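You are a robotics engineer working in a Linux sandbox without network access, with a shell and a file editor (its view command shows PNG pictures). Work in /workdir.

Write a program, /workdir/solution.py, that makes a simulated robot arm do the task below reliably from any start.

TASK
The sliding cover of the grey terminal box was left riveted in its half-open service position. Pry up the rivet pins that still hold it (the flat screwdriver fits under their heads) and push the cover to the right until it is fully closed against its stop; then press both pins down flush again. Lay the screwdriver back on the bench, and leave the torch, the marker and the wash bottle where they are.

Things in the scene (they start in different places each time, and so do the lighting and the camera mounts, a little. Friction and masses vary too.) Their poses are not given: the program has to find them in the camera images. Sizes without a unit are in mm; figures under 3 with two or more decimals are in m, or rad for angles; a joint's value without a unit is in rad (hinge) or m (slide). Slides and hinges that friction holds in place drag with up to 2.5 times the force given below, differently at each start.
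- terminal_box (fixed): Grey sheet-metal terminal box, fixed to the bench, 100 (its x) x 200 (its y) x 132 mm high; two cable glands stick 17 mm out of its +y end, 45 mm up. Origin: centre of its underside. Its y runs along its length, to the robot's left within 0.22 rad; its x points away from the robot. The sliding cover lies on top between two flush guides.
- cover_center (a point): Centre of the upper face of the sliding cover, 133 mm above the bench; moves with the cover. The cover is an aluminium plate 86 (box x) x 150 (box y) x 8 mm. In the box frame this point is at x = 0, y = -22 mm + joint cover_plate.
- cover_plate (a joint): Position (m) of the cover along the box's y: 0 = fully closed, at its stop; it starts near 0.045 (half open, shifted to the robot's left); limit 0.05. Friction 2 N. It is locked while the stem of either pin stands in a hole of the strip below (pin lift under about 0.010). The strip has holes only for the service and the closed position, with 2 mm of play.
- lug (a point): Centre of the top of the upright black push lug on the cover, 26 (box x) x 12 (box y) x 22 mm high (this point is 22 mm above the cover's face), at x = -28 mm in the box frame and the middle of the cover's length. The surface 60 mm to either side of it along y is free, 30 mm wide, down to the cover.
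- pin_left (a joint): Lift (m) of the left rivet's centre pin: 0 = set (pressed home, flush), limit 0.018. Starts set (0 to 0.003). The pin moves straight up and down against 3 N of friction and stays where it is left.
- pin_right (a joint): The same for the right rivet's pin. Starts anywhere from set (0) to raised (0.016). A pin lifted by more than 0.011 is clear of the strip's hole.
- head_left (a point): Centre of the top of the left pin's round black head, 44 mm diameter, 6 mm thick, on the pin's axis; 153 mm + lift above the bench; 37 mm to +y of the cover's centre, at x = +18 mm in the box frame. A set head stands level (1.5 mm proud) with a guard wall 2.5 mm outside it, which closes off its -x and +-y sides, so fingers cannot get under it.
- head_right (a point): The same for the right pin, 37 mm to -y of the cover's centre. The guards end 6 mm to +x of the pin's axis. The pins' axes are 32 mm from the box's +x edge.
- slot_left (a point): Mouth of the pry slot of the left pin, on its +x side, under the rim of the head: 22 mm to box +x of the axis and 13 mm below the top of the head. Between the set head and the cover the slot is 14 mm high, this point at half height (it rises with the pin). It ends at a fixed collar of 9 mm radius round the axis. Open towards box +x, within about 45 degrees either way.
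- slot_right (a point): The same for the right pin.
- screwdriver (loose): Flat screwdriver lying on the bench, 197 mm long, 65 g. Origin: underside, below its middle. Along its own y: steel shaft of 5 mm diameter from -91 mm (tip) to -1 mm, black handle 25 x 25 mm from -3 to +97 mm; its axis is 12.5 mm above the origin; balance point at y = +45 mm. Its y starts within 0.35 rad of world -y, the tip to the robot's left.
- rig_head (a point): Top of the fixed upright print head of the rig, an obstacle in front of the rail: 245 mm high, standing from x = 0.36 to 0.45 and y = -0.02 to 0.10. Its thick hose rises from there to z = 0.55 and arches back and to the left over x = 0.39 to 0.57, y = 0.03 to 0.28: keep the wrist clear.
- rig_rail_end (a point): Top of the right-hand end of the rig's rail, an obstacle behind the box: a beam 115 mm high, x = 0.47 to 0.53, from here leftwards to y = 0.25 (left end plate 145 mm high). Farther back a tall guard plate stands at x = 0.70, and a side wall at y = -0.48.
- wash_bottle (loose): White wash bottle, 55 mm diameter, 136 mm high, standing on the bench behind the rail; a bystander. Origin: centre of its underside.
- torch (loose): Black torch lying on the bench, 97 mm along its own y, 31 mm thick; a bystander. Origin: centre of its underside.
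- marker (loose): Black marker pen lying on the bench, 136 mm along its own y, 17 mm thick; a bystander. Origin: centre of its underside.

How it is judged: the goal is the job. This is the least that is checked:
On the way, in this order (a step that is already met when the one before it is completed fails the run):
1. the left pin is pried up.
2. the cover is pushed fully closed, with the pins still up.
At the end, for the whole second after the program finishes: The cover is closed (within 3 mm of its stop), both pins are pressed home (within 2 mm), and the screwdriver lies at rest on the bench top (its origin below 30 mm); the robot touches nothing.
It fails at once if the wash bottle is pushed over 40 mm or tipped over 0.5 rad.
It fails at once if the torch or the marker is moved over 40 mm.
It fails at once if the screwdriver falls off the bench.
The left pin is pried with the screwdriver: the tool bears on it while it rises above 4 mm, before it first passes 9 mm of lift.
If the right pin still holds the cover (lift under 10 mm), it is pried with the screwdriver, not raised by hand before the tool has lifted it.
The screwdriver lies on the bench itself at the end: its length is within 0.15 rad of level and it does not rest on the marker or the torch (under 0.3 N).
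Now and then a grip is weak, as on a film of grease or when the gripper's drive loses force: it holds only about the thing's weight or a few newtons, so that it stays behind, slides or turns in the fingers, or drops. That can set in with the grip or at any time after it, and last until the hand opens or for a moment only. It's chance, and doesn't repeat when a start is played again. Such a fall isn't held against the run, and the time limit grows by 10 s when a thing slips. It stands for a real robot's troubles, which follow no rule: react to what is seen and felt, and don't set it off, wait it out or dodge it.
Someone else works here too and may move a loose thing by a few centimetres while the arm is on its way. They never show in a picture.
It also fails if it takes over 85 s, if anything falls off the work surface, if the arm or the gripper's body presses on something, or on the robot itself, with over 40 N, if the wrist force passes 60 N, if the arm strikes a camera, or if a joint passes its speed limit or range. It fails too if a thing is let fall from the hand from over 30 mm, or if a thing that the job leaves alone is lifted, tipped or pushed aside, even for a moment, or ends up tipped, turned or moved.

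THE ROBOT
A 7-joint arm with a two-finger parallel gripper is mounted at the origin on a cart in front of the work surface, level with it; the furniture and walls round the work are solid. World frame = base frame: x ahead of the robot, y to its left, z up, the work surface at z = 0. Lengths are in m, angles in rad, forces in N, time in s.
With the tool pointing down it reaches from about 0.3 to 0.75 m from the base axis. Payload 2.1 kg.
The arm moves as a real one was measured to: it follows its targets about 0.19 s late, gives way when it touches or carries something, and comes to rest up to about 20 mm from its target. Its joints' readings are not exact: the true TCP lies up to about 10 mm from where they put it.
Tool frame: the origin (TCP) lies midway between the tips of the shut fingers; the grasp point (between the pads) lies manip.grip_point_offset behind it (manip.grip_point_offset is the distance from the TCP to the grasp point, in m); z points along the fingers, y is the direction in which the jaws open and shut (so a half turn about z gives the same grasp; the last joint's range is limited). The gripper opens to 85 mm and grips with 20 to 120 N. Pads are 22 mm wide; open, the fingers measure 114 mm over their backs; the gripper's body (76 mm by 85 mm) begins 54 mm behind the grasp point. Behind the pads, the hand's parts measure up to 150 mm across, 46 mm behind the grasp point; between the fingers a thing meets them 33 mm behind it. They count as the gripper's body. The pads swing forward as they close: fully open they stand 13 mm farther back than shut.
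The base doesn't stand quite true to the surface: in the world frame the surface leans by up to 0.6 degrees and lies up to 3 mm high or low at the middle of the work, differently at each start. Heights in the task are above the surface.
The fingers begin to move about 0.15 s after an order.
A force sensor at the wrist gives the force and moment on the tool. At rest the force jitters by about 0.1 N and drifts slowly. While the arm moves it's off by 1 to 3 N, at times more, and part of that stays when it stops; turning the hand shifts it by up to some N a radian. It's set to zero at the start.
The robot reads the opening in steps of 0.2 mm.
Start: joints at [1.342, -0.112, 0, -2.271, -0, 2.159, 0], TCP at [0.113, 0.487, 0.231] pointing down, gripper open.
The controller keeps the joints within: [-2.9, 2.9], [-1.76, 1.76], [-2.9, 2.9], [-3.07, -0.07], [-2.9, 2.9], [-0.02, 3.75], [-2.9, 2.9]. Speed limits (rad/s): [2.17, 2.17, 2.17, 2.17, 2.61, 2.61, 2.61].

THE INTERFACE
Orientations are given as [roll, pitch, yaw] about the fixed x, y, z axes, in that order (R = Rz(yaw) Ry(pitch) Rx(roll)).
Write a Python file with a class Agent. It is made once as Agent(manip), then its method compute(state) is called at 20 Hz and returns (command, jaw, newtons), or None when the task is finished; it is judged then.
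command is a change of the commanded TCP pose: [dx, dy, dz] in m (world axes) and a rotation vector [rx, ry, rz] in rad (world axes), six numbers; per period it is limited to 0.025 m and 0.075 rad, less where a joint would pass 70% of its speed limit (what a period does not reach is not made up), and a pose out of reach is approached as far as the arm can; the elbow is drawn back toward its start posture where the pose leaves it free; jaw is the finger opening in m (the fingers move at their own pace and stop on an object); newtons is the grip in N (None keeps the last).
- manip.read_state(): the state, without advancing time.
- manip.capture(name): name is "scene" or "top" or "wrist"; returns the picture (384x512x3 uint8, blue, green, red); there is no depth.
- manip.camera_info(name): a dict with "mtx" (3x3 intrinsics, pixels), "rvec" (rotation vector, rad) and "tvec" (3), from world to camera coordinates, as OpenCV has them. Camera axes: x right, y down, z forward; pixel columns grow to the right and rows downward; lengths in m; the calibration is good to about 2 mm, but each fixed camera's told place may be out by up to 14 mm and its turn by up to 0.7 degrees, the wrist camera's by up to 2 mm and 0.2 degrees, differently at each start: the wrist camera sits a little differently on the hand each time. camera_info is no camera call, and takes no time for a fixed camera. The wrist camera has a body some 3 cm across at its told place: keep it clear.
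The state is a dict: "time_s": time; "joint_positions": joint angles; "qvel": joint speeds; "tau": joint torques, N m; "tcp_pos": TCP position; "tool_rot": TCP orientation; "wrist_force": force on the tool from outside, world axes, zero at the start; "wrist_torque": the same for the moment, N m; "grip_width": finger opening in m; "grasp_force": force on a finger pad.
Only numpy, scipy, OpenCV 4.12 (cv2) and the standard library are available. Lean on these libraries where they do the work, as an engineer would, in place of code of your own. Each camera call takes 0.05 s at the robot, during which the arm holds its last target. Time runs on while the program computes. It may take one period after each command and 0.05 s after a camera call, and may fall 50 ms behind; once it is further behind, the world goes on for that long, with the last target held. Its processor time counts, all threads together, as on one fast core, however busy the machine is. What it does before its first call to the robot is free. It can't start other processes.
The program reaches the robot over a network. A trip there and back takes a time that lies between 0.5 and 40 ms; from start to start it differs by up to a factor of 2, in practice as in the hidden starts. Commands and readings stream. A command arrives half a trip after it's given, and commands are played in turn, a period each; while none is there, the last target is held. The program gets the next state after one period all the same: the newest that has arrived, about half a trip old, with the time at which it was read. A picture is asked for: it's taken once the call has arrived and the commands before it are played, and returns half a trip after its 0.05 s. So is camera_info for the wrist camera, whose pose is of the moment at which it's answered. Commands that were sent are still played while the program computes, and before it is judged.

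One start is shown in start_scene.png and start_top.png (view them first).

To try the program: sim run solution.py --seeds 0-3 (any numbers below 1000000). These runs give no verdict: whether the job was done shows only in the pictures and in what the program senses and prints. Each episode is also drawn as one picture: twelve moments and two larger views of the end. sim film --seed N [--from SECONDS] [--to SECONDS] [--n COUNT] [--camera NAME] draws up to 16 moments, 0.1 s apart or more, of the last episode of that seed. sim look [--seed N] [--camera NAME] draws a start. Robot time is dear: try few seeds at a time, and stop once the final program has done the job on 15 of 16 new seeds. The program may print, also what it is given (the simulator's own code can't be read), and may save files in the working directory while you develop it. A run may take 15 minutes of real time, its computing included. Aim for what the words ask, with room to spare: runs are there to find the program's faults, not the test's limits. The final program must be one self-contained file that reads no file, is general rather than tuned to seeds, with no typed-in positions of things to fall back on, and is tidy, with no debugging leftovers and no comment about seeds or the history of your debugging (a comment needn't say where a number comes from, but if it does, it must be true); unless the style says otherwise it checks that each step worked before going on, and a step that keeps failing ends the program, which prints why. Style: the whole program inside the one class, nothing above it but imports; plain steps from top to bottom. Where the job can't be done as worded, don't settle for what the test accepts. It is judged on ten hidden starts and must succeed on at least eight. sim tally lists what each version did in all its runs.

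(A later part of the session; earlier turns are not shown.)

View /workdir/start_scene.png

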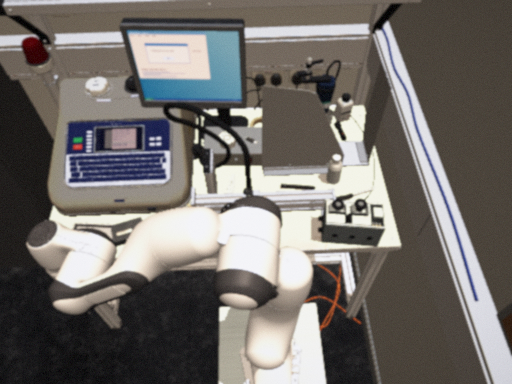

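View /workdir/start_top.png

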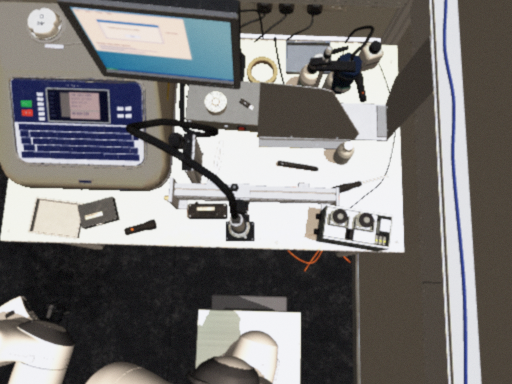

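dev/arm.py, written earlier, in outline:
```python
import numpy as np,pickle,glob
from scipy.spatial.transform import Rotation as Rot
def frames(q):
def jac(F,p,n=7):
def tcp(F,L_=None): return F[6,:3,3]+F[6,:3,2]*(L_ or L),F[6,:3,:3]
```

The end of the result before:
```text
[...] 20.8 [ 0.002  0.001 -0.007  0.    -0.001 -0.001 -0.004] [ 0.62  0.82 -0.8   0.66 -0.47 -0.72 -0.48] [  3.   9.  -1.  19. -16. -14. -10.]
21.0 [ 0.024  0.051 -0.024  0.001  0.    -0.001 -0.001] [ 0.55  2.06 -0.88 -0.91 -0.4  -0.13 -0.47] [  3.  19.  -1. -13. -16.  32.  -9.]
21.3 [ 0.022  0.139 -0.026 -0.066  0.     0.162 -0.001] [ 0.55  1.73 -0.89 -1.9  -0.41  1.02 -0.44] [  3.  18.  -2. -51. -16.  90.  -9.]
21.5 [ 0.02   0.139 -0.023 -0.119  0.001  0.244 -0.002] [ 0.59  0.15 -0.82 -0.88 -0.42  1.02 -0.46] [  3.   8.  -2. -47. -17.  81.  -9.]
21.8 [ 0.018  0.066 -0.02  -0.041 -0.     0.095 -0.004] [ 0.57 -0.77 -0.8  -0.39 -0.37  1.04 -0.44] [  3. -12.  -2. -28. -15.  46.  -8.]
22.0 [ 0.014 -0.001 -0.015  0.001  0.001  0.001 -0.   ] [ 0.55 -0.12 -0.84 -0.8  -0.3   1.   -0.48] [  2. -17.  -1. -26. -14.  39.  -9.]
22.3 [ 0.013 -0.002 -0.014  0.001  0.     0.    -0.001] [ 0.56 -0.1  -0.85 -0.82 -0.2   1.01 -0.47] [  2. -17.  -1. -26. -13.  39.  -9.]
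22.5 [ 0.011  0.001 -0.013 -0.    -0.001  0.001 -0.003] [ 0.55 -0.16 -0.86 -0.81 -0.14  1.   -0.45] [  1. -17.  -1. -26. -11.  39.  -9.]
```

```bash
cd /workdir; cat > dev/plant.py <<'E'
import sys; sys.path.insert(0,'/workdir/dev')
from arm import *
import arm; arm.L=0.2804
Q0=np.array([1.342,-0.112,0,-2.271,0,2.159,0])
class Plant:
    def __init__(s,x,q=None):
        s.x=x; s.q=np.array([1.342,-.1063,0,-2.27,0,2.1592,0]); s.v=np.zeros(7); s.qd=Q0.copy(); s.p,s.R=tcp(frames(s.qd)); s.buf=[s.qd.copy()]*3; s.ext=np.zeros(6)
    def step(s,c):
        kx,kr,kq,dx,dr,dq,ar,dl,fs,ns=s.x[:10]
        s.p=s.p+c[:3]; s.R=Rot.from_rotvec(c[3:]).as_matrix()@s.R
        for i in range(2):
            F=frames(s.qd);p,R=tcp(F);J=jac(F,p);Jp=np.linalg.pinv(J)
            s.qd=s.qd+Jp@np.r_[s.p-p,Rot.from_matrix(s.R@R.T).as_rotvec()]+(i==0)*ns*(np.eye(7)-Jp@J)@(Q0-s.qd)
        s.buf=s.buf[1:]+[s.qd.copy()]
        F=frames(s.q);M,_=mass(F);M=M+ar*np.eye(7);J=jac(F,F[6,:3,3]+.107*F[6,:3,2]);Jt=jac(F,tcp(F)[0])
        K=J.T@np.diag([kx]*3+[kr]*3)@J+kq*np.diag([40,30,50,25,35,25,10]);D=J.T@np.diag([dx]*3+[dr]*3)@J+dq*np.diag([4,6,5,5,3,2,1])
        f=fs*np.array([.78,1.05,.72,1.0,.7,.85,.45]);b=np.array([-.2,0,-.1,-.55,-.13,-.15,0]);h=.00625
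        for i in range(8):
            u=np.clip(1+(i+1)/8-dl,0,2); k=min(int(u),1); qd=s.buf[k]+(u-k)*(s.buf[k+1]-s.buf[k])
            v=s.v
            for it in range(2): v=np.linalg.solve(M+h*(D+np.diag(f/np.maximum(abs(v),.002))),M@s.v+h*(K@(qd-s.q)-b+Jt.T@s.ext))
            s.v=v; s.q=s.q+h*v
    def state(s):
        p,R=tcp(frames(s.q)); return dict(tcp_pos=p,tool_rot=Rot.from_matrix(R).as_euler('xyz'),joint_positions=s.q.copy(),qvel=s.v.copy())
def cmds():
    out=[]
    for name in('e1','e2'):
        log,_=pickle.load(open(sorted(glob.glob(f'/workdir/data/{name}_*'))[0],'rb')); C=[]
        for i in range(1,len(log)):
            p,R=log[i][1],Rot.from_rotvec(log[i][2])
            if name=='e2':
                o=log[i][4]+(log[i][4]-log[i-1][4])*5; p=p+o[:3]; R=Rot.from_rotvec(o[3:])*R
            C.append((p,R))
        pp,pR=log[0][1],Rot.from_rotvec(log[0][2]); seq=[]
        for i,(p,R) in enumerate(C):
            n=max(1,round((log[i+1][0]['time_s']-log[i][0]['time_s'])/.05))
            seq+=[(np.zeros(6),None)]*(n-1)+[(np.r_[p-pp,(R*pR.inv()).as_rotvec()],log[i+1][0])]; pp,pR=p,R
        out.append(seq)
    return out
def res(x,S):
    r=[]
    for seq in S:
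        P=Plant(x)
        for c,st in seq:
            P.step(c)
            if st is not None:
                m=P.state(); r.append(np.r_[m['tcp_pos']-st['tcp_pos'],.15*(Rot.from_euler('xyz',m['tool_rot'])*Rot.from_euler('xyz',st['tool_rot']).inv()).as_rotvec()])
    return np.ravel(r)*1000
if __name__=='__main__':
    from scipy.optimize import least_squares
    S=cmds(); x=np.array([400,15,1,37,2,1,.1,.8,1,.03]); print(res(x,S).std())
    o=least_squares(res,x,args=(S,),x_scale=x,diff_step=.02,max_nfev=12,loss='soft_l1',bounds=(0,np.inf)); print(o.x,o.fun.std(),np.median(abs(o.fun))); np.save('/workdir/data/plant.npy',o.x)
E
time OMP_NUM_THREADS=1 python3 dev/plant.py
```

```text
5.5628332316130695
[4.59903136e+02 5.16620879e+01 5.68432852e-01 6.23415534e+01
 8.56427078e+00 6.94757201e-01 1.35670736e-01 3.79360234e+00
 8.87331350e-01 3.75251182e-02] 2.896217234714292 1.3604491920041997

real	6m26.444s
user	6m25.881s
sys	0m0.233s
```

```bash
cd /workdir; cat > dev/reg.py <<'E'
import sys; sys.path.insert(0,'/workdir/dev')
from plant import *
from scipy.signal import lfilter
np.set_printoptions(precision=2,suppress=True,linewidth=200)
S=cmds()
for ns in (0.02,0.05,0.1):
  D=[]
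  for seq in S:
    P=Plant(np.array([400,15,1,37,2,1,.1,.8,1,ns]));Q=[];sts=[]
    for i,(c,st) in enumerate(seq):
        P.step(c);Q.append(P.qd.copy())
        if st is not None:
            F=frames(st['joint_positions']);sts.append((i,st,jac(F,F[6,:3,3]+.107*F[6,:3,2]),mass(F)[1]))
    D.append((np.array(Q),sts))
  best=[]
  for dl in (0,.5,1,1.5,2):
   for a in (1,.7,.5,.35):
    A=[];y=[]
    for Q,sts in D:
        Qf=Q0+lfilter([a],[1,a-1],Q-Q0,axis=0); Qf=np.array([np.interp(np.arange(len(Q))-dl,np.arange(len(Q)),Qf[:,j]) for j in range(7)]).T
        for i,st,J,g in sts:
            e=Qf[i]-st['joint_positions'];v=st['qvel']
            A.append(np.c_[J[:3].T@J[:3]@e,J[3:].T@J[3:]@e,-J[:3].T@J[:3]@v,-J[3:].T@J[3:]@v,np.diag(e),-np.diag(v),np.eye(7),np.diag(g)[:,[1,3,5]]]);y.append(st['tau']-g)
    A=np.vstack(A);y=np.concatenate(y);x=np.linalg.lstsq(A,y,rcond=None)[0];best.append(((A@x-y).std(),dl,a,x))
  for b in sorted(best,key=lambda b:b[0])[:3]: print(ns,b)
E
time OMP_NUM_THREADS=1 python3 dev/reg.py
```

```text
0.02 (np.float64(0.6865115506524083), 1, 0.5, array([-7.28,  1.81, -5.66,  0.42,  0.1 ,  4.22, -0.92, 27.72, -1.  ,  9.41, -0.09,  0.39, -0.73, -1.73,  4.3 , -2.58, -1.53, -0.71, -0.75,  1.39, -0.34, -4.36, -0.08,  7.62, -0.  ,  0.04,  0.15,
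       -2.83]))
0.02 (np.float64(0.686543364076957), 1.5, 0.7, array([-7.34,  1.81, -5.68,  0.42,  0.1 ,  4.23, -0.92, 27.85, -1.  ,  9.34, -0.09,  0.39, -0.72, -1.74,  4.46, -2.59, -1.49, -0.71, -0.75,  1.39, -0.34, -4.36, -0.08,  7.63, -0.  ,  0.04,  0.15,
       -2.83]))
0.02 (np.float64(0.6865917033740524), 1.5, 1, array([-7.13,  1.81, -5.5 ,  0.46,  0.1 ,  4.21, -0.9 , 25.77, -0.99,  9.31, -0.09,  0.34, -0.68, -1.88,  4.46, -2.59, -1.3 , -0.71, -0.75,  1.39, -0.33, -4.69, -0.08,  7.53, -0.  ,  0.04,  0.16,
       -2.8 ]))
0.05 (np.float64(0.6739318460225556), 0, 1, array([10.99,  1.95, -1.06,  0.54, -0.12, 10.43, -1.01, 16.33, -1.19,  8.93, -0.48, -0.06,  1.49, -2.71,  2.77, -2.81, -0.49, -0.73, -0.58,  1.87, -0.27, -7.14, -0.09,  7.87, -0.04,  0.06,  0.27,
       -2.94]))
0.05 (np.float64(0.6773218298221869), 0, 0.7, array([ 7.35,  2.25, -2.13,  0.58, -0.11, 10.59, -1.03, 18.84, -1.25,  9.08, -0.45, -0.04,  1.29, -2.62,  3.3 , -2.74, -0.64, -0.73, -0.59,  1.89, -0.29, -6.78, -0.09,  7.82, -0.03,  0.06,  0.26,
       -2.92]))
0.05 (np.float64(0.6782732164943955), 0.5, 1, array([ 6.44,  2.33, -2.34,  0.6 , -0.11, 10.53, -1.03, 19.49, -1.27,  9.04, -0.45, -0.04,  1.24, -2.61,  3.46, -2.73, -0.67, -0.73, -0.59,  1.88, -0.29, -6.69, -0.09,  7.84, -0.03,  0.06,  0.25,
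       -2.93]))
0.1 (np.float64(0.659327943134607), 0, 1, array([13.76,  1.75, -0.79,  0.5 , -0.16, 12.32, -0.96, 16.73, -1.24, 10.74, -0.49, -0.06,  2.06, -2.71,  2.93, -2.9 , -0.07, -0.73, -0.55,  1.9 , -0.22, -7.59, -0.08,  7.06, -0.04,  0.06,  0.29,
       -2.64]))
0.1 (np.float64(0.6629382039555201), 0, 0.7, array([10.4 ,  1.98, -1.87,  0.53, -0.15, 12.65, -0.98, 19.26, -1.29, 11.09, -0.47, -0.03,  1.88, -2.63,  3.45, -2.84, -0.22, -0.73, -0.57,  1.93, -0.23, -7.2 , -0.08,  6.93, -0.04,  0.06,  0.27,
       -2.58]))
0.1 (np.float64(0.6639250731103823), 0.5, 1, array([ 9.58,  2.05, -2.08,  0.54, -0.14, 12.63, -0.98, 19.91, -1.31, 11.09, -0.46, -0.02,  1.84, -2.61,  3.61, -2.82, -0.26, -0.73, -0.57,  1.93, -0.24, -7.11, -0.08,  6.94, -0.03,  0.06,  0.27,
       -2.58]))

real	0m23.524s
user	0m22.343s
sys	0m0.572s
```

```bash
cd /workdir; cat > dev/reg.py <<'E'
import sys; sys.path.insert(0,'/workdir/dev')
from plant import *
from scipy.signal import lfilter
np.set_printoptions(precision=2,suppress=True,linewidth=200)
S=cmds(); D=[]
for seq in S:
    p,R=tcp(frames(Q0));R=Rot.from_matrix(R);Q=[];sts=[]
    for i,(c,st) in enumerate(seq):
        p=p+c[:3];R=Rot.from_rotvec(c[3:])*R;Q.append(np.r_[p,(R*Rot.from_euler('x',np.pi)).as_rotvec()])
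        if st is not None and st['time_s']>5.5:
            F=frames(st['joint_positions']);sts.append((i,st,jac(F,F[6,:3,3]+.107*F[6,:3,2]),mass(F)[1],np.linalg.pinv(jac(F,st['tcp_pos']))))
    D.append((np.array(Q),sts))
for k in (0,1):
  best=[]
  for dl in (0,.5,1,1.5,2):
   for a in (1,.7,.5,.35):
    A=[];y=[]
    for Q,sts in D[k:k+1]:
        Qf=Q[0]+lfilter([a],[1,a-1],Q-Q[0],axis=0); Qf=np.array([np.interp(np.arange(len(Q))-dl,np.arange(len(Q)),Qf[:,j]) for j in range(6)]).T
        for i,st,J,g,Jp in sts:
            e=Jp@np.r_[Qf[i,:3]-st['tcp_pos'],(Rot.from_rotvec(Qf[i,3:])*Rot.from_euler('x',np.pi)*Rot.from_euler('xyz',st['tool_rot']).inv()).as_rotvec()];v=st['qvel']
            A.append(np.c_[J[:3].T@J[:3]@e,J[3:].T@J[3:]@e,-J[:3].T@J[:3]@v,-J[3:].T@J[3:]@v,np.diag(e),-np.diag(v),np.eye(7)]);y.append(st['tau']-g)
    A=np.vstack(A);y=np.concatenate(y);x=np.linalg.lstsq(A,y,rcond=None)[0];best.append(((A@x-y).reshape(-1,7).std(0),dl,a,x))
  for b in sorted(best,key=lambda b:b[0].sum())[:3]: print(k,b)
E
time OMP_NUM_THREADS=1 python3 dev/reg.py
```

```text
0 (array([0.37, 0.14, 0.49, 0.05, 0.13, 0.04, 0.03]), 2, 1, array([360.2 ,  11.67,  35.9 ,   1.43, -21.18,  31.79, -32.01,  24.87,  33.76,  26.69,  14.25,  -7.5 ,   7.13,  -8.46,   5.18,   0.06,   2.39,   1.82,  -0.44,   1.85,   0.24,  -1.32,  -0.07,  -0.23,
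        -0.02]))
0 (array([0.37, 0.14, 0.49, 0.07, 0.12, 0.03, 0.03]), 1.5, 0.5, array([374.2 ,  11.78,  28.85,   1.14, -30.02,  32.  , -44.61,  24.48,  33.84,  27.07,  14.09,  -7.79,   6.7 ,  -8.63,   4.39,  -0.74,   1.78,   1.45,  -0.43,   1.91,   0.23,  -1.36,  -0.07,  -0.23,
        -0.02]))
0 (array([0.37, 0.14, 0.49, 0.08, 0.13, 0.03, 0.03]), 2, 0.7, array([383.68,  12.16,  31.32,   1.22, -28.28,  32.11, -42.31,  23.95,  33.45,  26.92,  13.81,  -7.66,   7.06,  -8.67,   4.5 ,  -0.65,   1.88,   1.47,  -0.43,   1.96,   0.24,  -1.37,  -0.07,  -0.24,
        -0.02]))
1 (array([0.25, 0.18, 0.32, 0.12, 0.09, 0.05, 0.04]), 2, 1, array([381.66,  14.93,  39.84,   2.02,  -3.59,  25.63,  -2.27,  21.91,  33.6 ,  23.96,  10.02,  -4.27,   5.2 ,  -4.12,   4.7 ,   1.82,   2.13,   1.18,  -0.33,   1.39,   0.63,  -1.37,   0.03,  -0.3 ,
        -0.02]))
1 (array([0.26, 0.21, 0.33, 0.12, 0.09, 0.04, 0.05]), 1.5, 0.5, array([404.35,  15.69,  32.99,   1.71,  -1.24,  27.39,   2.42,  24.32,  32.67,  24.83,   9.09,  -3.86,   5.18,  -3.77,   4.65,   0.49,   1.62,   0.81,  -0.34,   1.5 ,   0.65,  -1.42,   0.03,  -0.3 ,
        -0.02]))
1 (array([0.26, 0.19, 0.32, 0.14, 0.09, 0.06, 0.05]), 1.5, 0.7, array([366.23,  13.91,  37.3 ,   1.95,  -4.4 ,  25.99,  -1.91,  21.23,  33.96,  24.06,   9.25,  -4.27,   5.16,  -4.31,   4.6 ,   1.45,   2.03,   1.06,  -0.34,   1.33,   0.62,  -1.33,   0.03,  -0.28,
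        -0.02]))

real	0m5.111s
user	0m4.844s
sys	0m0.220s
```

```bash
cd /workdir; sed -i 's/s.buf=\[s.qd.copy()\]\*3/s.buf=[s.qd.copy()]*6/; s/u=np.clip(1+(i+1)\/8-dl,0,2); k=min(int(u),1)/u=np.clip(4+(i+1)\/8-dl,0,5); k=min(int(u),4)/' dev/plant.py
cat > dev/fit2.py <<'E'
import sys; sys.path.insert(0,'/workdir/dev')
from plant import *
from multiprocessing import Pool
S=cmds()
def f(a):
    r=res(np.array([400,15,1,37,2,1,a[0],a[1],a[2],a[3]]),S).reshape(-1,6); return a,r[:440].std(0).round(1),r[440:].std(0).round(1),r.std()
A=[(ar,dl,fs,ns) for ar in(.1,.3) for dl in (1,1.5,2) for fs in (1,) for ns in (.015,.03)]
for r in sorted(Pool(4).map(f,A),key=lambda r:r[3])[:8]: print(r)
E
time OMP_NUM_THREADS=1 python3 dev/fit2.py
```

```text
((0.1, 2, 1, 0.03), array([1.8, 2.5, 2.1, 1.7, 1. , 1.5]), array([3.4, 3.2, 3.5, 3.9, 1.8, 2.1]), np.float64(3.3223040133528725))
((0.3, 2, 1, 0.03), array([1.9, 2.5, 2.2, 1.7, 1.1, 1.7]), array([4.2, 3.5, 4.5, 3.7, 2.3, 2.9]), np.float64(3.5296724478651256))
((0.1, 2, 1, 0.015), array([2.6, 3. , 3.1, 1.7, 1. , 1.4]), array([4.6, 4. , 5.6, 3.2, 1.7, 2.2]), np.float64(3.870581807472043))
((0.3, 2, 1, 0.015), array([2.7, 3.1, 3.1, 1.7, 1.1, 1.7]), array([4.9, 4.3, 6. , 3.2, 1.9, 2.8]), np.float64(3.9933562526591846))
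((0.1, 1.5, 1, 0.03), array([2.3, 4.1, 2.6, 1.7, 1. , 2.1]), array([4.8, 5. , 4.2, 3.9, 1.8, 3.1]), np.float64(4.020297630955046))
((0.3, 1.5, 1, 0.03), array([2.4, 4.1, 2.7, 1.7, 1.1, 2.2]), array([5.3, 5. , 5. , 3.7, 2.3, 3.7]), np.float64(4.159762717271085))
((0.1, 1.5, 1, 0.015), array([3.2, 4.3, 3.6, 1.7, 1. , 2. ]), array([6.1, 6.4, 6. , 3.2, 1.8, 3.2]), np.float64(4.559649420251823))
((0.3, 1.5, 1, 0.015), array([3.2, 4.3, 3.6, 1.7, 1.1, 2.2]), array([6.2, 6.4, 6.3, 3.2, 1.9, 3.6]), np.float64(4.630037181859422))

real	0m14.947s
user	0m51.334s
sys	0m0.362s
```

```bash
cd /workdir; sed -i 's/^A=.*/A=[(ar,dl,fs,ns) for ar in(.03,.1) for dl in (2,2.3,2.6) for fs in (.9,1) for ns in (.025,.04,.07)]/' dev/fit2.py; cat >> dev/fit2.py <<'E'
np.set_printoptions(precision=3,suppress=True,linewidth=200)
P=Plant(np.array([400,15,1,37,2,1,.1,2,1,.03]))
for i,(c,st) in enumerate(S[0]):
    P.step(c)
    if st is not None and i%12==0: print(round(st['time_s'],1),P.q,st['joint_positions'],(P.state()['tcp_pos']-st['tcp_pos'])*1000)
E
time OMP_NUM_THREADS=1 python3 dev/fit2.py
```

```text
((0.03, 2.3, 0.9, 0.07), array([1.7, 1.6, 1.9, 1.5, 1. , 1.5]), array([2.7, 2.6, 2.7, 3.1, 1.4, 1.5]), np.float64(3.0529153814582877))
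((0.03, 2.3, 1, 0.07), array([1.5, 1.6, 1.9, 1.7, 0.9, 1.5]), array([2.5, 2.9, 2.6, 3.1, 1.4, 1.5]), np.float64(3.070946655605254))
((0.1, 2.3, 0.9, 0.07), array([1.8, 1.6, 1.9, 1.5, 1. , 1.5]), array([2.9, 2.7, 2.8, 3. , 1.6, 1.8]), np.float64(3.0760118383611808))
((0.1, 2.3, 1, 0.07), array([1.5, 1.6, 1.9, 1.6, 0.9, 1.5]), array([2.7, 2.9, 2.8, 3.1, 1.5, 1.8]), np.float64(3.088989183084761))
((0.03, 2.3, 0.9, 0.04), array([1.8, 1.8, 2. , 1.6, 1. , 1.5]), array([2.9, 2.7, 2.9, 3.5, 1.6, 1.6]), np.float64(3.0964805714539914))
((0.03, 2.3, 1, 0.04), array([1.5, 1.8, 2. , 1.7, 0.9, 1.5]), array([2.6, 2.9, 2.9, 3.6, 1.5, 1.6]), np.float64(3.1015561392860844))
((0.03, 2.6, 0.9, 0.07), array([1.8, 1.7, 2.2, 1.5, 1. , 1.7]), array([2.6, 3.3, 2.8, 3.1, 1.4, 1.9]), np.float64(3.1247553121603455))
((0.1, 2.3, 1, 0.04), array([1.6, 1.8, 2. , 1.6, 0.9, 1.5]), array([2.8, 3. , 3.1, 3.5, 1.7, 1.9]), np.float64(3.1270279119599893))
0.6 [ 1.341 -0.115 -0.003 -2.269  0.     2.158  0.   ] [ 1.341 -0.109 -0.002 -2.27  -0.     2.158  0.   ] [0.812 0.762 3.522]
1.2 [ 1.236 -0.467 -0.081 -2.334 -0.027  1.866  0.016] [ 1.233 -0.44  -0.077 -2.326 -0.024  1.875  0.012] [-0.483 -5.017  6.73 ]
1.8 [ 1.141 -0.694 -0.139 -2.334 -0.074  1.668  0.023] [ 1.107 -0.68  -0.115 -2.33  -0.057  1.668  0.013] [-0.337 -1.359  1.817]
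2.4 [ 0.955 -0.872 -0.262 -2.397 -0.2    1.541  0.032] [ 0.877 -0.844 -0.21  -2.403 -0.153  1.56  -0.016] [ 0.639 -5.123  4.513]
3.0 [ 0.736 -0.982 -0.435 -2.413 -0.345  1.497 -0.043] [ 0.526 -0.926 -0.321 -2.427 -0.237  1.536 -0.181] [4.136 0.767 0.356]
3.6 [ 0.65  -0.911 -0.605 -2.376 -0.443  1.582 -0.101] [ 0.287 -0.78  -0.369 -2.411 -0.239  1.678 -0.311] [ 2.863 -6.063  1.864]
4.2 [ 0.676 -0.509 -1.024 -2.122 -0.398  1.831 -0.252] [ 0.09  -0.305 -0.533 -2.158 -0.146  1.897 -0.45 ] [ 4.477 -6.523 -2.188]
4.8 [ 0.753 -0.24  -1.202 -1.985 -0.23   1.886 -0.359] [-0.038 -0.083 -0.489 -2.001 -0.051  1.916 -0.498] [3.054 2.62  6.408]
6.1 [ 0.676 -0.166 -1.162 -2.014 -0.144  1.948 -0.42 ] [-0.2   -0.055 -0.335 -2.018 -0.029  1.958 -0.51 ] [3.301 4.497 6.462]
6.7 [ 0.602  0.05  -1.148 -2.116  0.061  2.13  -0.57 ] [-0.265  0.043 -0.271 -2.11  -0.003  2.133 -0.522] [1.227 3.628 8.333]
7.3 [ 0.524  0.065 -1.072 -2.116  0.065  2.136 -0.573] [-0.316  0.047 -0.221 -2.111 -0.003  2.138 -0.523] [0.447 2.065 5.656]
7.9 [ 0.474  0.065 -1.021 -2.116  0.065  2.138 -0.574] [-0.351  0.047 -0.185 -2.111 -0.003  2.139 -0.522] [0.8   2.238 4.59 ]
8.5 [ 0.374  0.198 -0.909 -1.998  0.205  2.139 -0.62 ] [-0.365  0.128 -0.134 -2.008  0.014  2.141 -0.522] [8.004 0.998 5.776]
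9.1 [ 0.289  0.284 -0.825 -1.906  0.24   2.113 -0.626] [-0.381  0.205 -0.104 -1.918  0.017  2.139 -0.511] [2.771 1.275 5.974]
10.3 [ 0.228  0.283 -0.761 -1.892  0.238  2.111 -0.627] [-0.409  0.208 -0.072 -1.91   0.017  2.135 -0.507] [4.778 1.064 3.497]
10.9 [ 0.203  0.291 -0.732 -1.87   0.238  2.104 -0.627] [-0.416  0.231 -0.058 -1.878  0.017  2.127 -0.5  ] [2.413 1.52  6.735]
11.5 [ 0.192  0.294 -0.722 -1.867  0.237  2.102 -0.627] [-0.425  0.233 -0.05  -1.875  0.017  2.125 -0.499] [2.382 1.402 5.898]
12.1 [ 0.187  0.293 -0.721 -1.867  0.226  2.101 -0.626] [-0.436  0.233 -0.045 -1.875  0.017  2.123 -0.499] [1.939 0.942 5.839]
12.7 [ 0.186  0.292 -0.721 -1.868  0.224  2.1   -0.626] [-0.442  0.233 -0.039 -1.876  0.017  2.123 -0.499] [0.904 0.003 5.847]
13.3 [ 0.194  0.285 -0.718 -1.876  0.218  2.1   -0.623] [-0.442  0.232 -0.026 -1.882  0.017  2.123 -0.492] [-1.001 -2.277  7.604]
13.9 [ 0.199  0.279 -0.717 -1.882  0.215  2.099 -0.616] [-0.442  0.228 -0.023 -1.886  0.017  2.123 -0.489] [-1.043 -1.145  7.555]
14.5 [ 0.196  0.278 -0.719 -1.883  0.214  2.099 -0.615] [-0.451  0.228 -0.023 -1.886  0.017  2.123 -0.489] [-0.142  1.398  7.793]
15.1 [ 0.19   0.278 -0.72  -1.883  0.214  2.098 -0.615] [-0.456  0.228 -0.023 -1.886  0.017  2.123 -0.489] [-0.774  0.425  7.933]
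15.7 [ 0.189  0.275 -0.72  -1.882  0.213  2.097 -0.616] [-0.456  0.223 -0.023 -1.886  0.017  2.122 -0.489] [-0.753 -0.039  6.903]
16.3 [ 0.189  0.266 -0.721 -1.877  0.212  2.093 -0.615] [-0.457  0.215 -0.023 -1.882  0.017  2.11  -0.489] [ 1.023 -0.349  6.556]
16.9 [ 0.189  0.266 -0.721 -1.877  0.211  2.091 -0.615] [-0.458  0.215 -0.022 -1.882  0.017  2.11  -0.489] [ 0.772 -0.511  6.796]
17.5 [ 0.189  0.27  -0.721 -1.879  0.211  2.091 -0.615] [-0.459  0.219 -0.021 -1.884  0.017  2.11  -0.489] [ 0.401 -0.728  6.915]
18.1 [ 0.183  0.271 -0.713 -1.879  0.21   2.09  -0.72 ] [-0.468  0.219 -0.01  -1.884  0.017  2.11  -0.589] [-0.095 -0.816  5.673]
18.7 [ 0.096  0.276 -0.633 -1.827  0.209  2.067 -1.306] [-0.513  0.233  0.034 -1.837  0.009  2.083 -1.165] [ 2.899 -1.172  6.616]
19.3 [ 0.004  0.306 -0.549 -1.74   0.199  2.018 -1.939] [-0.554  0.273  0.078 -1.75  -0.006  2.028 -1.799] [ 3.431 -1.302  7.046]
19.9 [-0.026  0.32  -0.52  -1.706  0.192  1.999 -2.152] [-0.56   0.292  0.084 -1.713 -0.01   2.008 -2.023] [ 3.108 -0.854  7.248]
20.5 [-0.027  0.321 -0.519 -1.705  0.19   1.998 -2.153] [-0.56   0.292  0.084 -1.713 -0.01   2.008 -2.027] [ 3.035 -0.841  6.952]
21.1 [-0.03   0.329 -0.516 -1.704  0.189  1.997 -2.154] [-0.555  0.299  0.078 -1.713 -0.01   2.008 -2.028] [ 3.342 -0.407  7.199]
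21.7 [-0.054  0.406 -0.484 -1.756  0.2    2.096 -2.165] [-0.542  0.376  0.063 -1.759 -0.01   2.106 -2.03 ] [ 0.983 -2.903  6.735]
22.3 [-0.072  0.418 -0.464 -1.765  0.204  2.117 -2.168] [-0.533  0.39   0.054 -1.767 -0.01   2.127 -2.031] [ 1.179 -2.812  6.423]

real	0m38.208s
user	2m12.539s
sys	0m0.382s
```

```bash
cd /workdir; python3 - <<'E'
s=open('dev/plant.py').read()
s=s.replace("(i==0)*ns*(np.eye(7)-Jp@J)@(Q0-s.qd)","(i==0)*ns*(lambda N:-N[:,2]*s.qd[2]/max(N[2,2],.1))(np.eye(7)-Jp@J)")
open('dev/plant.py','w').write(s)
E
sed -i 's/^A=.*/A=[(ar,dl,fs,ns) for ar in(.03,.1) for dl in (1.8,2.2) for fs in (1,) for ns in (.015,.025,.04,.1)]/; /^np.set_print/,$d' dev/fit2.py; OMP_NUM_THREADS=1 python3 dev/fit2.py
cat > dev/tune.py <<'E'
import sys; sys.path.insert(0,'/workdir/dev')
from plant import *
from multiprocessing import Pool
def run(par,show=False):
    al,eps,ki,lim,lead=par
    P=Plant(np.array([400,15,1,37,2,1,.08,2.2,1,.025])); st=P.state()
    S=dict(p=st['tcp_pos'].copy(),R=Rot.from_euler('xyz',st['tool_rot']),bias=np.zeros(6)); S['cp'],S['cR']=S['p'],S['R']; hist=[(S['p'],S['R'])]*5
    def step(p,R):
        st=P.state(); mp,mR=st['tcp_pos'],Rot.from_euler('xyz',st['tool_rot'])
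        hist.append((p,R)); dp,dR=hist.pop(0)
        F=frames(st['joint_positions']);Jf=jac(F,F[6,:3,3]+.107*F[6,:3,2]);J=jac(F,mp);Jp=np.linalg.pinv(J)
        K=Jf.T@np.diag([400]*3+[15]*3)@Jf+np.diag([40,30,50,25,35,25,10])
        e=np.r_[dp-mp,(dR*mR.inv()).as_rotvec()]; v=np.r_[p-S['p'],(R*S['R'].inv()).as_rotvec()]
        tq=al*np.array([.78,1.05,.72,1.0,.7,.85,.45])*np.tanh(Jp@(e+lead*v)/eps)+np.array([-.2,0,-.1,-.55,-.13,-.15,0])*0.7
        if np.linalg.norm(p-dp)<.012 and (R*dR.inv()).magnitude()<.05: S['bias']+=ki*.05*np.clip(e,-lim*np.array([1,1,1,4,4,4]),lim*np.array([1,1,1,4,4,4]))
        o=S['bias']+J@np.linalg.solve(K,tq)
        cp=p+o[:3];cR=Rot.from_rotvec(o[3:])*R
        P.step(np.r_[cp-S['cp'],(cR*S['cR'].inv()).as_rotvec()]);S.update(cp=cp,cR=cR,p=p,R=R)
        st=P.state();mR=Rot.from_euler('xyz',st['tool_rot'])
        return np.r_[st['tcp_pos']-p, st['tcp_pos']+mR.apply([-.1,0,0])-p-R.apply([-.1,0,0])]*1000
    out=[]
    def move(p,yaw,T,w=1.2):
        p0,R0=S['p'],S['R'];R1=Rot.from_euler('xyz',[np.pi,0,yaw]);wv=(R1*R0.inv()).as_rotvec();n=int(T*20)
        for i in range(1,n+1):
            u=i/n;u=u**3*(10-15*u+6*u*u);step(p0+u*(np.array(p)-p0),Rot.from_rotvec(wv*u)*R0)
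        if w:
            E=np.array([step(S['p'],S['R']) for i in range(int(w*20))]); out.append(E[[7,11,15,23]])
            if show: print(p,E[[7,11,15,23],3:].round(1).tolist())
    move([.29,.1,.4],.7,1.7,0);move([.3,-.1,.4],.3,.9,0);move([.52,-.3,.3],0,1.4)
    move([.49,-.26,.22],0,.9);move([.57,-.33,.19],1.57,1.7);move([.57,-.34,.04],1.57,1.2);move([.57,-.34,.005],1.57,.7);move([.57,-.34,.2],1.57,1.3)
    move([.53,-.22,.18],0,1.8);move([.53,-.22,.16],0,.7);move([.55,-.22,.163],0,.6);move([.55,-.22,.143],0,.6);move([.53,-.22,.143],0,.7);move([.53,-.22,.16],0,.7);move([.55,-.22,.157],0,.6);move([.55,-.294,.145],0,.9)
    out=np.array(out);return par,np.sqrt((out**2).mean((0,2))).round(2),abs(out[:,2]).max().round(1)
if __name__=='__main__':
    A=[(al,eps,ki,lim,lead) for al in(0,.6,.85) for eps in(.002,.005) for ki in(0,.8,1.6) for lim in(.003,) for lead in (0,4)]
    R=sorted(Pool(4).map(run,A),key=lambda r:r[1][1:].sum())
    for r in R: print(r)
    run(R[0][0],True)
E
time OMP_NUM_THREADS=1 python3 dev/tune.py
```

```text
((0.03, 2.2, 1, 0.015), array([1. , 1.1, 1.4, 0.8, 0.4, 0.3]), array([1.5, 1.1, 1.6, 1. , 0.5, 0.4]), np.float64(2.522550524497584))
((0.1, 2.2, 1, 0.015), array([1.1, 1.1, 1.4, 0.8, 0.4, 0.3]), array([1.7, 1.1, 1.6, 1. , 0.5, 0.7]), np.float64(2.5371952248485163))
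((0.03, 2.2, 1, 0.025), array([1.1, 0.8, 1.4, 0.8, 0.4, 0.2]), array([1.3, 1.2, 1.6, 0.7, 0.4, 0.3]), np.float64(2.549682002332282))
((0.1, 2.2, 1, 0.025), array([1.2, 0.8, 1.4, 0.8, 0.4, 0.3]), array([1.4, 1.3, 1.7, 0.7, 0.4, 0.7]), np.float64(2.5641701451061634))
((0.03, 2.2, 1, 0.04), array([1.2, 1.2, 1.4, 0.9, 0.5, 0.4]), array([1.3, 1.8, 1.7, 0.7, 0.6, 0.4]), np.float64(2.6684986703628835))
((0.1, 2.2, 1, 0.04), array([1.3, 1.2, 1.4, 0.9, 0.5, 0.5]), array([1.5, 1.8, 1.8, 0.8, 0.6, 0.7]), np.float64(2.6845915550725477))
((0.03, 2.2, 1, 0.1), array([1.2, 1.4, 1.5, 1.2, 0.6, 1.3]), array([1.4, 2.2, 1.8, 1. , 0.9, 1.1]), np.float64(2.787343944751935))
((0.1, 2.2, 1, 0.1), array([1.3, 1.5, 1.5, 1.2, 0.6, 1.3]), array([1.6, 2.3, 1.9, 1.1, 0.9, 1.3]), np.float64(2.8092345755069226))
((0.85, 0.005, 0.8, 0.003, 4), array([0.91, 0.93, 0.78, 0.61]), np.float64(2.8))
((0.85, 0.002, 0.8, 0.003, 4), array([0.86, 0.97, 0.76, 0.61]), np.float64(3.1))
((0.85, 0.002, 0.8, 0.003, 0), array([1.  , 1.02, 0.78, 0.63]), np.float64(3.5))
((0.85, 0.005, 0.8, 0.003, 0), array([1.05, 0.99, 0.87, 0.67]), np.float64(3.1))
((0.85, 0.002, 1.6, 0.003, 4), array([1.03, 1.11, 0.94, 0.55]), np.float64(3.4))
((0.85, 0.005, 1.6, 0.003, 4), array([1.06, 1.04, 0.92, 0.64]), np.float64(3.2))
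((0.6, 0.002, 0.8, 0.003, 4), array([1.12, 1.02, 0.92, 0.68]), np.float64(2.8))
((0.6, 0.002, 1.6, 0.003, 4), array([1.24, 1.05, 0.92, 0.75]), np.float64(2.4))
((0.6, 0.002, 0.8, 0.003, 0), array([1.1 , 1.07, 0.97, 0.7 ]), np.float64(3.3))
((0.85, 0.002, 1.6, 0.003, 0), array([1.2 , 1.22, 0.97, 0.66]), np.float64(4.0))
((0.85, 0.005, 1.6, 0.003, 0), array([1.18, 1.15, 1.04, 0.71]), np.float64(3.7))
((0.6, 0.002, 1.6, 0.003, 0), array([1.08, 1.09, 1.03, 0.82]), np.float64(3.7))
((0.6, 0.005, 0.8, 0.003, 4), array([1.29, 1.15, 1.02, 0.79]), np.float64(3.2))
((0.6, 0.005, 0.8, 0.003, 0), array([1.26, 1.18, 1.05, 0.8 ]), np.float64(3.3))
((0.6, 0.005, 1.6, 0.003, 4), array([1.5 , 1.22, 1.01, 0.8 ]), np.float64(2.9))
((0.6, 0.005, 1.6, 0.003, 0), array([1.29, 1.21, 1.07, 0.88]), np.float64(3.7))
((0.85, 0.002, 0, 0.003, 4), array([1.22, 1.27, 1.17, 1.02]), np.float64(2.8))
((0.85, 0.005, 0, 0.003, 4), array([1.2 , 1.25, 1.17, 1.08]), np.float64(2.4))
((0.85, 0.002, 0, 0.003, 0), array([1.27, 1.31, 1.19, 1.07]), np.float64(2.9))
((0.85, 0.005, 0, 0.003, 0), array([1.33, 1.29, 1.22, 1.12]), np.float64(2.8))
((0.6, 0.002, 0, 0.003, 0), array([1.41, 1.43, 1.39, 1.28]), np.float64(2.9))
((0.6, 0.002, 0, 0.003, 4), array([1.46, 1.44, 1.4 , 1.3 ]), np.float64(2.9))
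((0.6, 0.005, 0, 0.003, 0), array([1.48, 1.45, 1.42, 1.32]), np.float64(2.8))
((0.6, 0.005, 0, 0.003, 4), array([1.55, 1.49, 1.46, 1.37]), np.float64(3.4))
((0, 0.002, 1.6, 0.003, 0), array([2.66, 2.33, 1.92, 1.57]), np.float64(5.1))
((0, 0.002, 1.6, 0.003, 4), array([2.66, 2.33, 1.92, 1.57]), np.float64(5.1))
((0, 0.005, 1.6, 0.003, 0), array([2.66, 2.33, 1.92, 1.57]), np.float64(5.1))
((0, 0.005, 1.6, 0.003, 4), array([2.66, 2.33, 1.92, 1.57]), np.float64(5.1))
((0, 0.002, 0.8, 0.003, 0), array([2.91, 2.68, 2.45, 2.  ]), np.float64(9.2))
((0, 0.002, 0.8, 0.003, 4), array([2.91, 2.68, 2.45, 2.  ]), np.float64(9.2))
((0, 0.005, 0.8, 0.003, 0), array([2.91, 2.68, 2.45, 2.  ]), np.float64(9.2))
((0, 0.005, 0.8, 0.003, 4), array([2.91, 2.68, 2.45, 2.  ]), np.float64(9.2))
((0, 0.002, 0, 0.003, 0), array([2.96, 2.91, 2.84, 2.73]), np.float64(6.9))
((0, 0.002, 0, 0.003, 4), array([2.96, 2.91, 2.84, 2.73]), np.float64(6.9))
((0, 0.005, 0, 0.003, 0), array([2.96, 2.91, 2.84, 2.73]), np.float64(6.9))
((0, 0.005, 0, 0.003, 4), array([2.96, 2.91, 2.84, 2.73]), np.float64(6.9))
[0.52, -0.3, 0.3] [[3.6, -0.9, -0.5], [3.5, 0.2, 2.3], [2.6, -0.3, 2.0], [2.5, 0.2, 0.8]]
[0.49, -0.26, 0.22] [[-0.5, 0.4, 0.8], [0.1, 1.0, 1.5], [0.1, 1.0, 1.4], [-0.2, 0.5, 1.2]]
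[0.57, -0.33, 0.19] [[-0.7, -0.0, -0.1], [-0.6, 0.0, -0.1], [-0.5, 0.0, -0.0], [-0.4, 0.0, 0.1]]
[0.57, -0.34, 0.04] [[-0.3, 0.2, -0.8], [0.1, -0.1, 0.0], [0.1, -0.2, 0.2], [0.2, -0.3, 0.5]]
[0.57, -0.34, 0.005] [[-1.0, 0.3, -0.9], [-0.0, -0.2, 0.1], [0.1, -0.3, 0.2], [0.2, -0.4, 0.5]]
[0.57, -0.34, 0.2] [[-0.1, -1.0, 1.2], [-0.1, -0.8, 0.6], [-0.0, -0.7, 0.5], [0.0, -0.5, 0.4]]
[0.53, -0.22, 0.18] [[0.5, -0.3, 0.4], [0.4, -0.3, 0.4], [0.3, -0.4, 0.4], [0.1, -0.7, 0.3]]
[0.53, -0.22, 0.16] [[-0.9, 0.2, -0.7], [-0.8, 0.2, -0.6], [-0.6, 0.2, -0.6], [-0.4, 0.2, -0.4]]
[0.55, -0.22, 0.163] [[1.2, 0.1, -1.3], [1.0, 0.1, -1.2], [0.8, 0.1, -1.1], [0.6, 0.0, -0.9]]
[0.55, -0.22, 0.143] [[0.2, -0.2, -0.7], [0.2, -0.2, -0.6], [0.2, -0.2, -0.5], [0.3, -0.3, -0.3]]
[0.53, -0.22, 0.143] [[-0.6, 1.2, 1.1], [-0.6, 1.1, 1.0], [-0.6, 1.0, 0.9], [-0.6, 0.8, 0.8]]
[0.53, -0.22, 0.16] [[0.5, 0.1, -0.2], [0.4, 0.1, -0.2], [0.4, 0.0, -0.2], [0.3, -0.0, -0.2]]
[0.55, -0.22, 0.157] [[-0.1, -2.1, -1.2], [-0.0, -1.7, -1.1], [0.1, -1.4, -1.0], [0.2, -1.0, -0.8]]
[0.55, -0.294, 0.145] [[-0.6, -1.7, -0.6], [-0.2, -1.1, -0.5], [-0.0, -0.8, -0.4], [0.3, -0.4, -0.1]]

real	0m37.784s
user	2m9.036s
sys	0m0.283s
```

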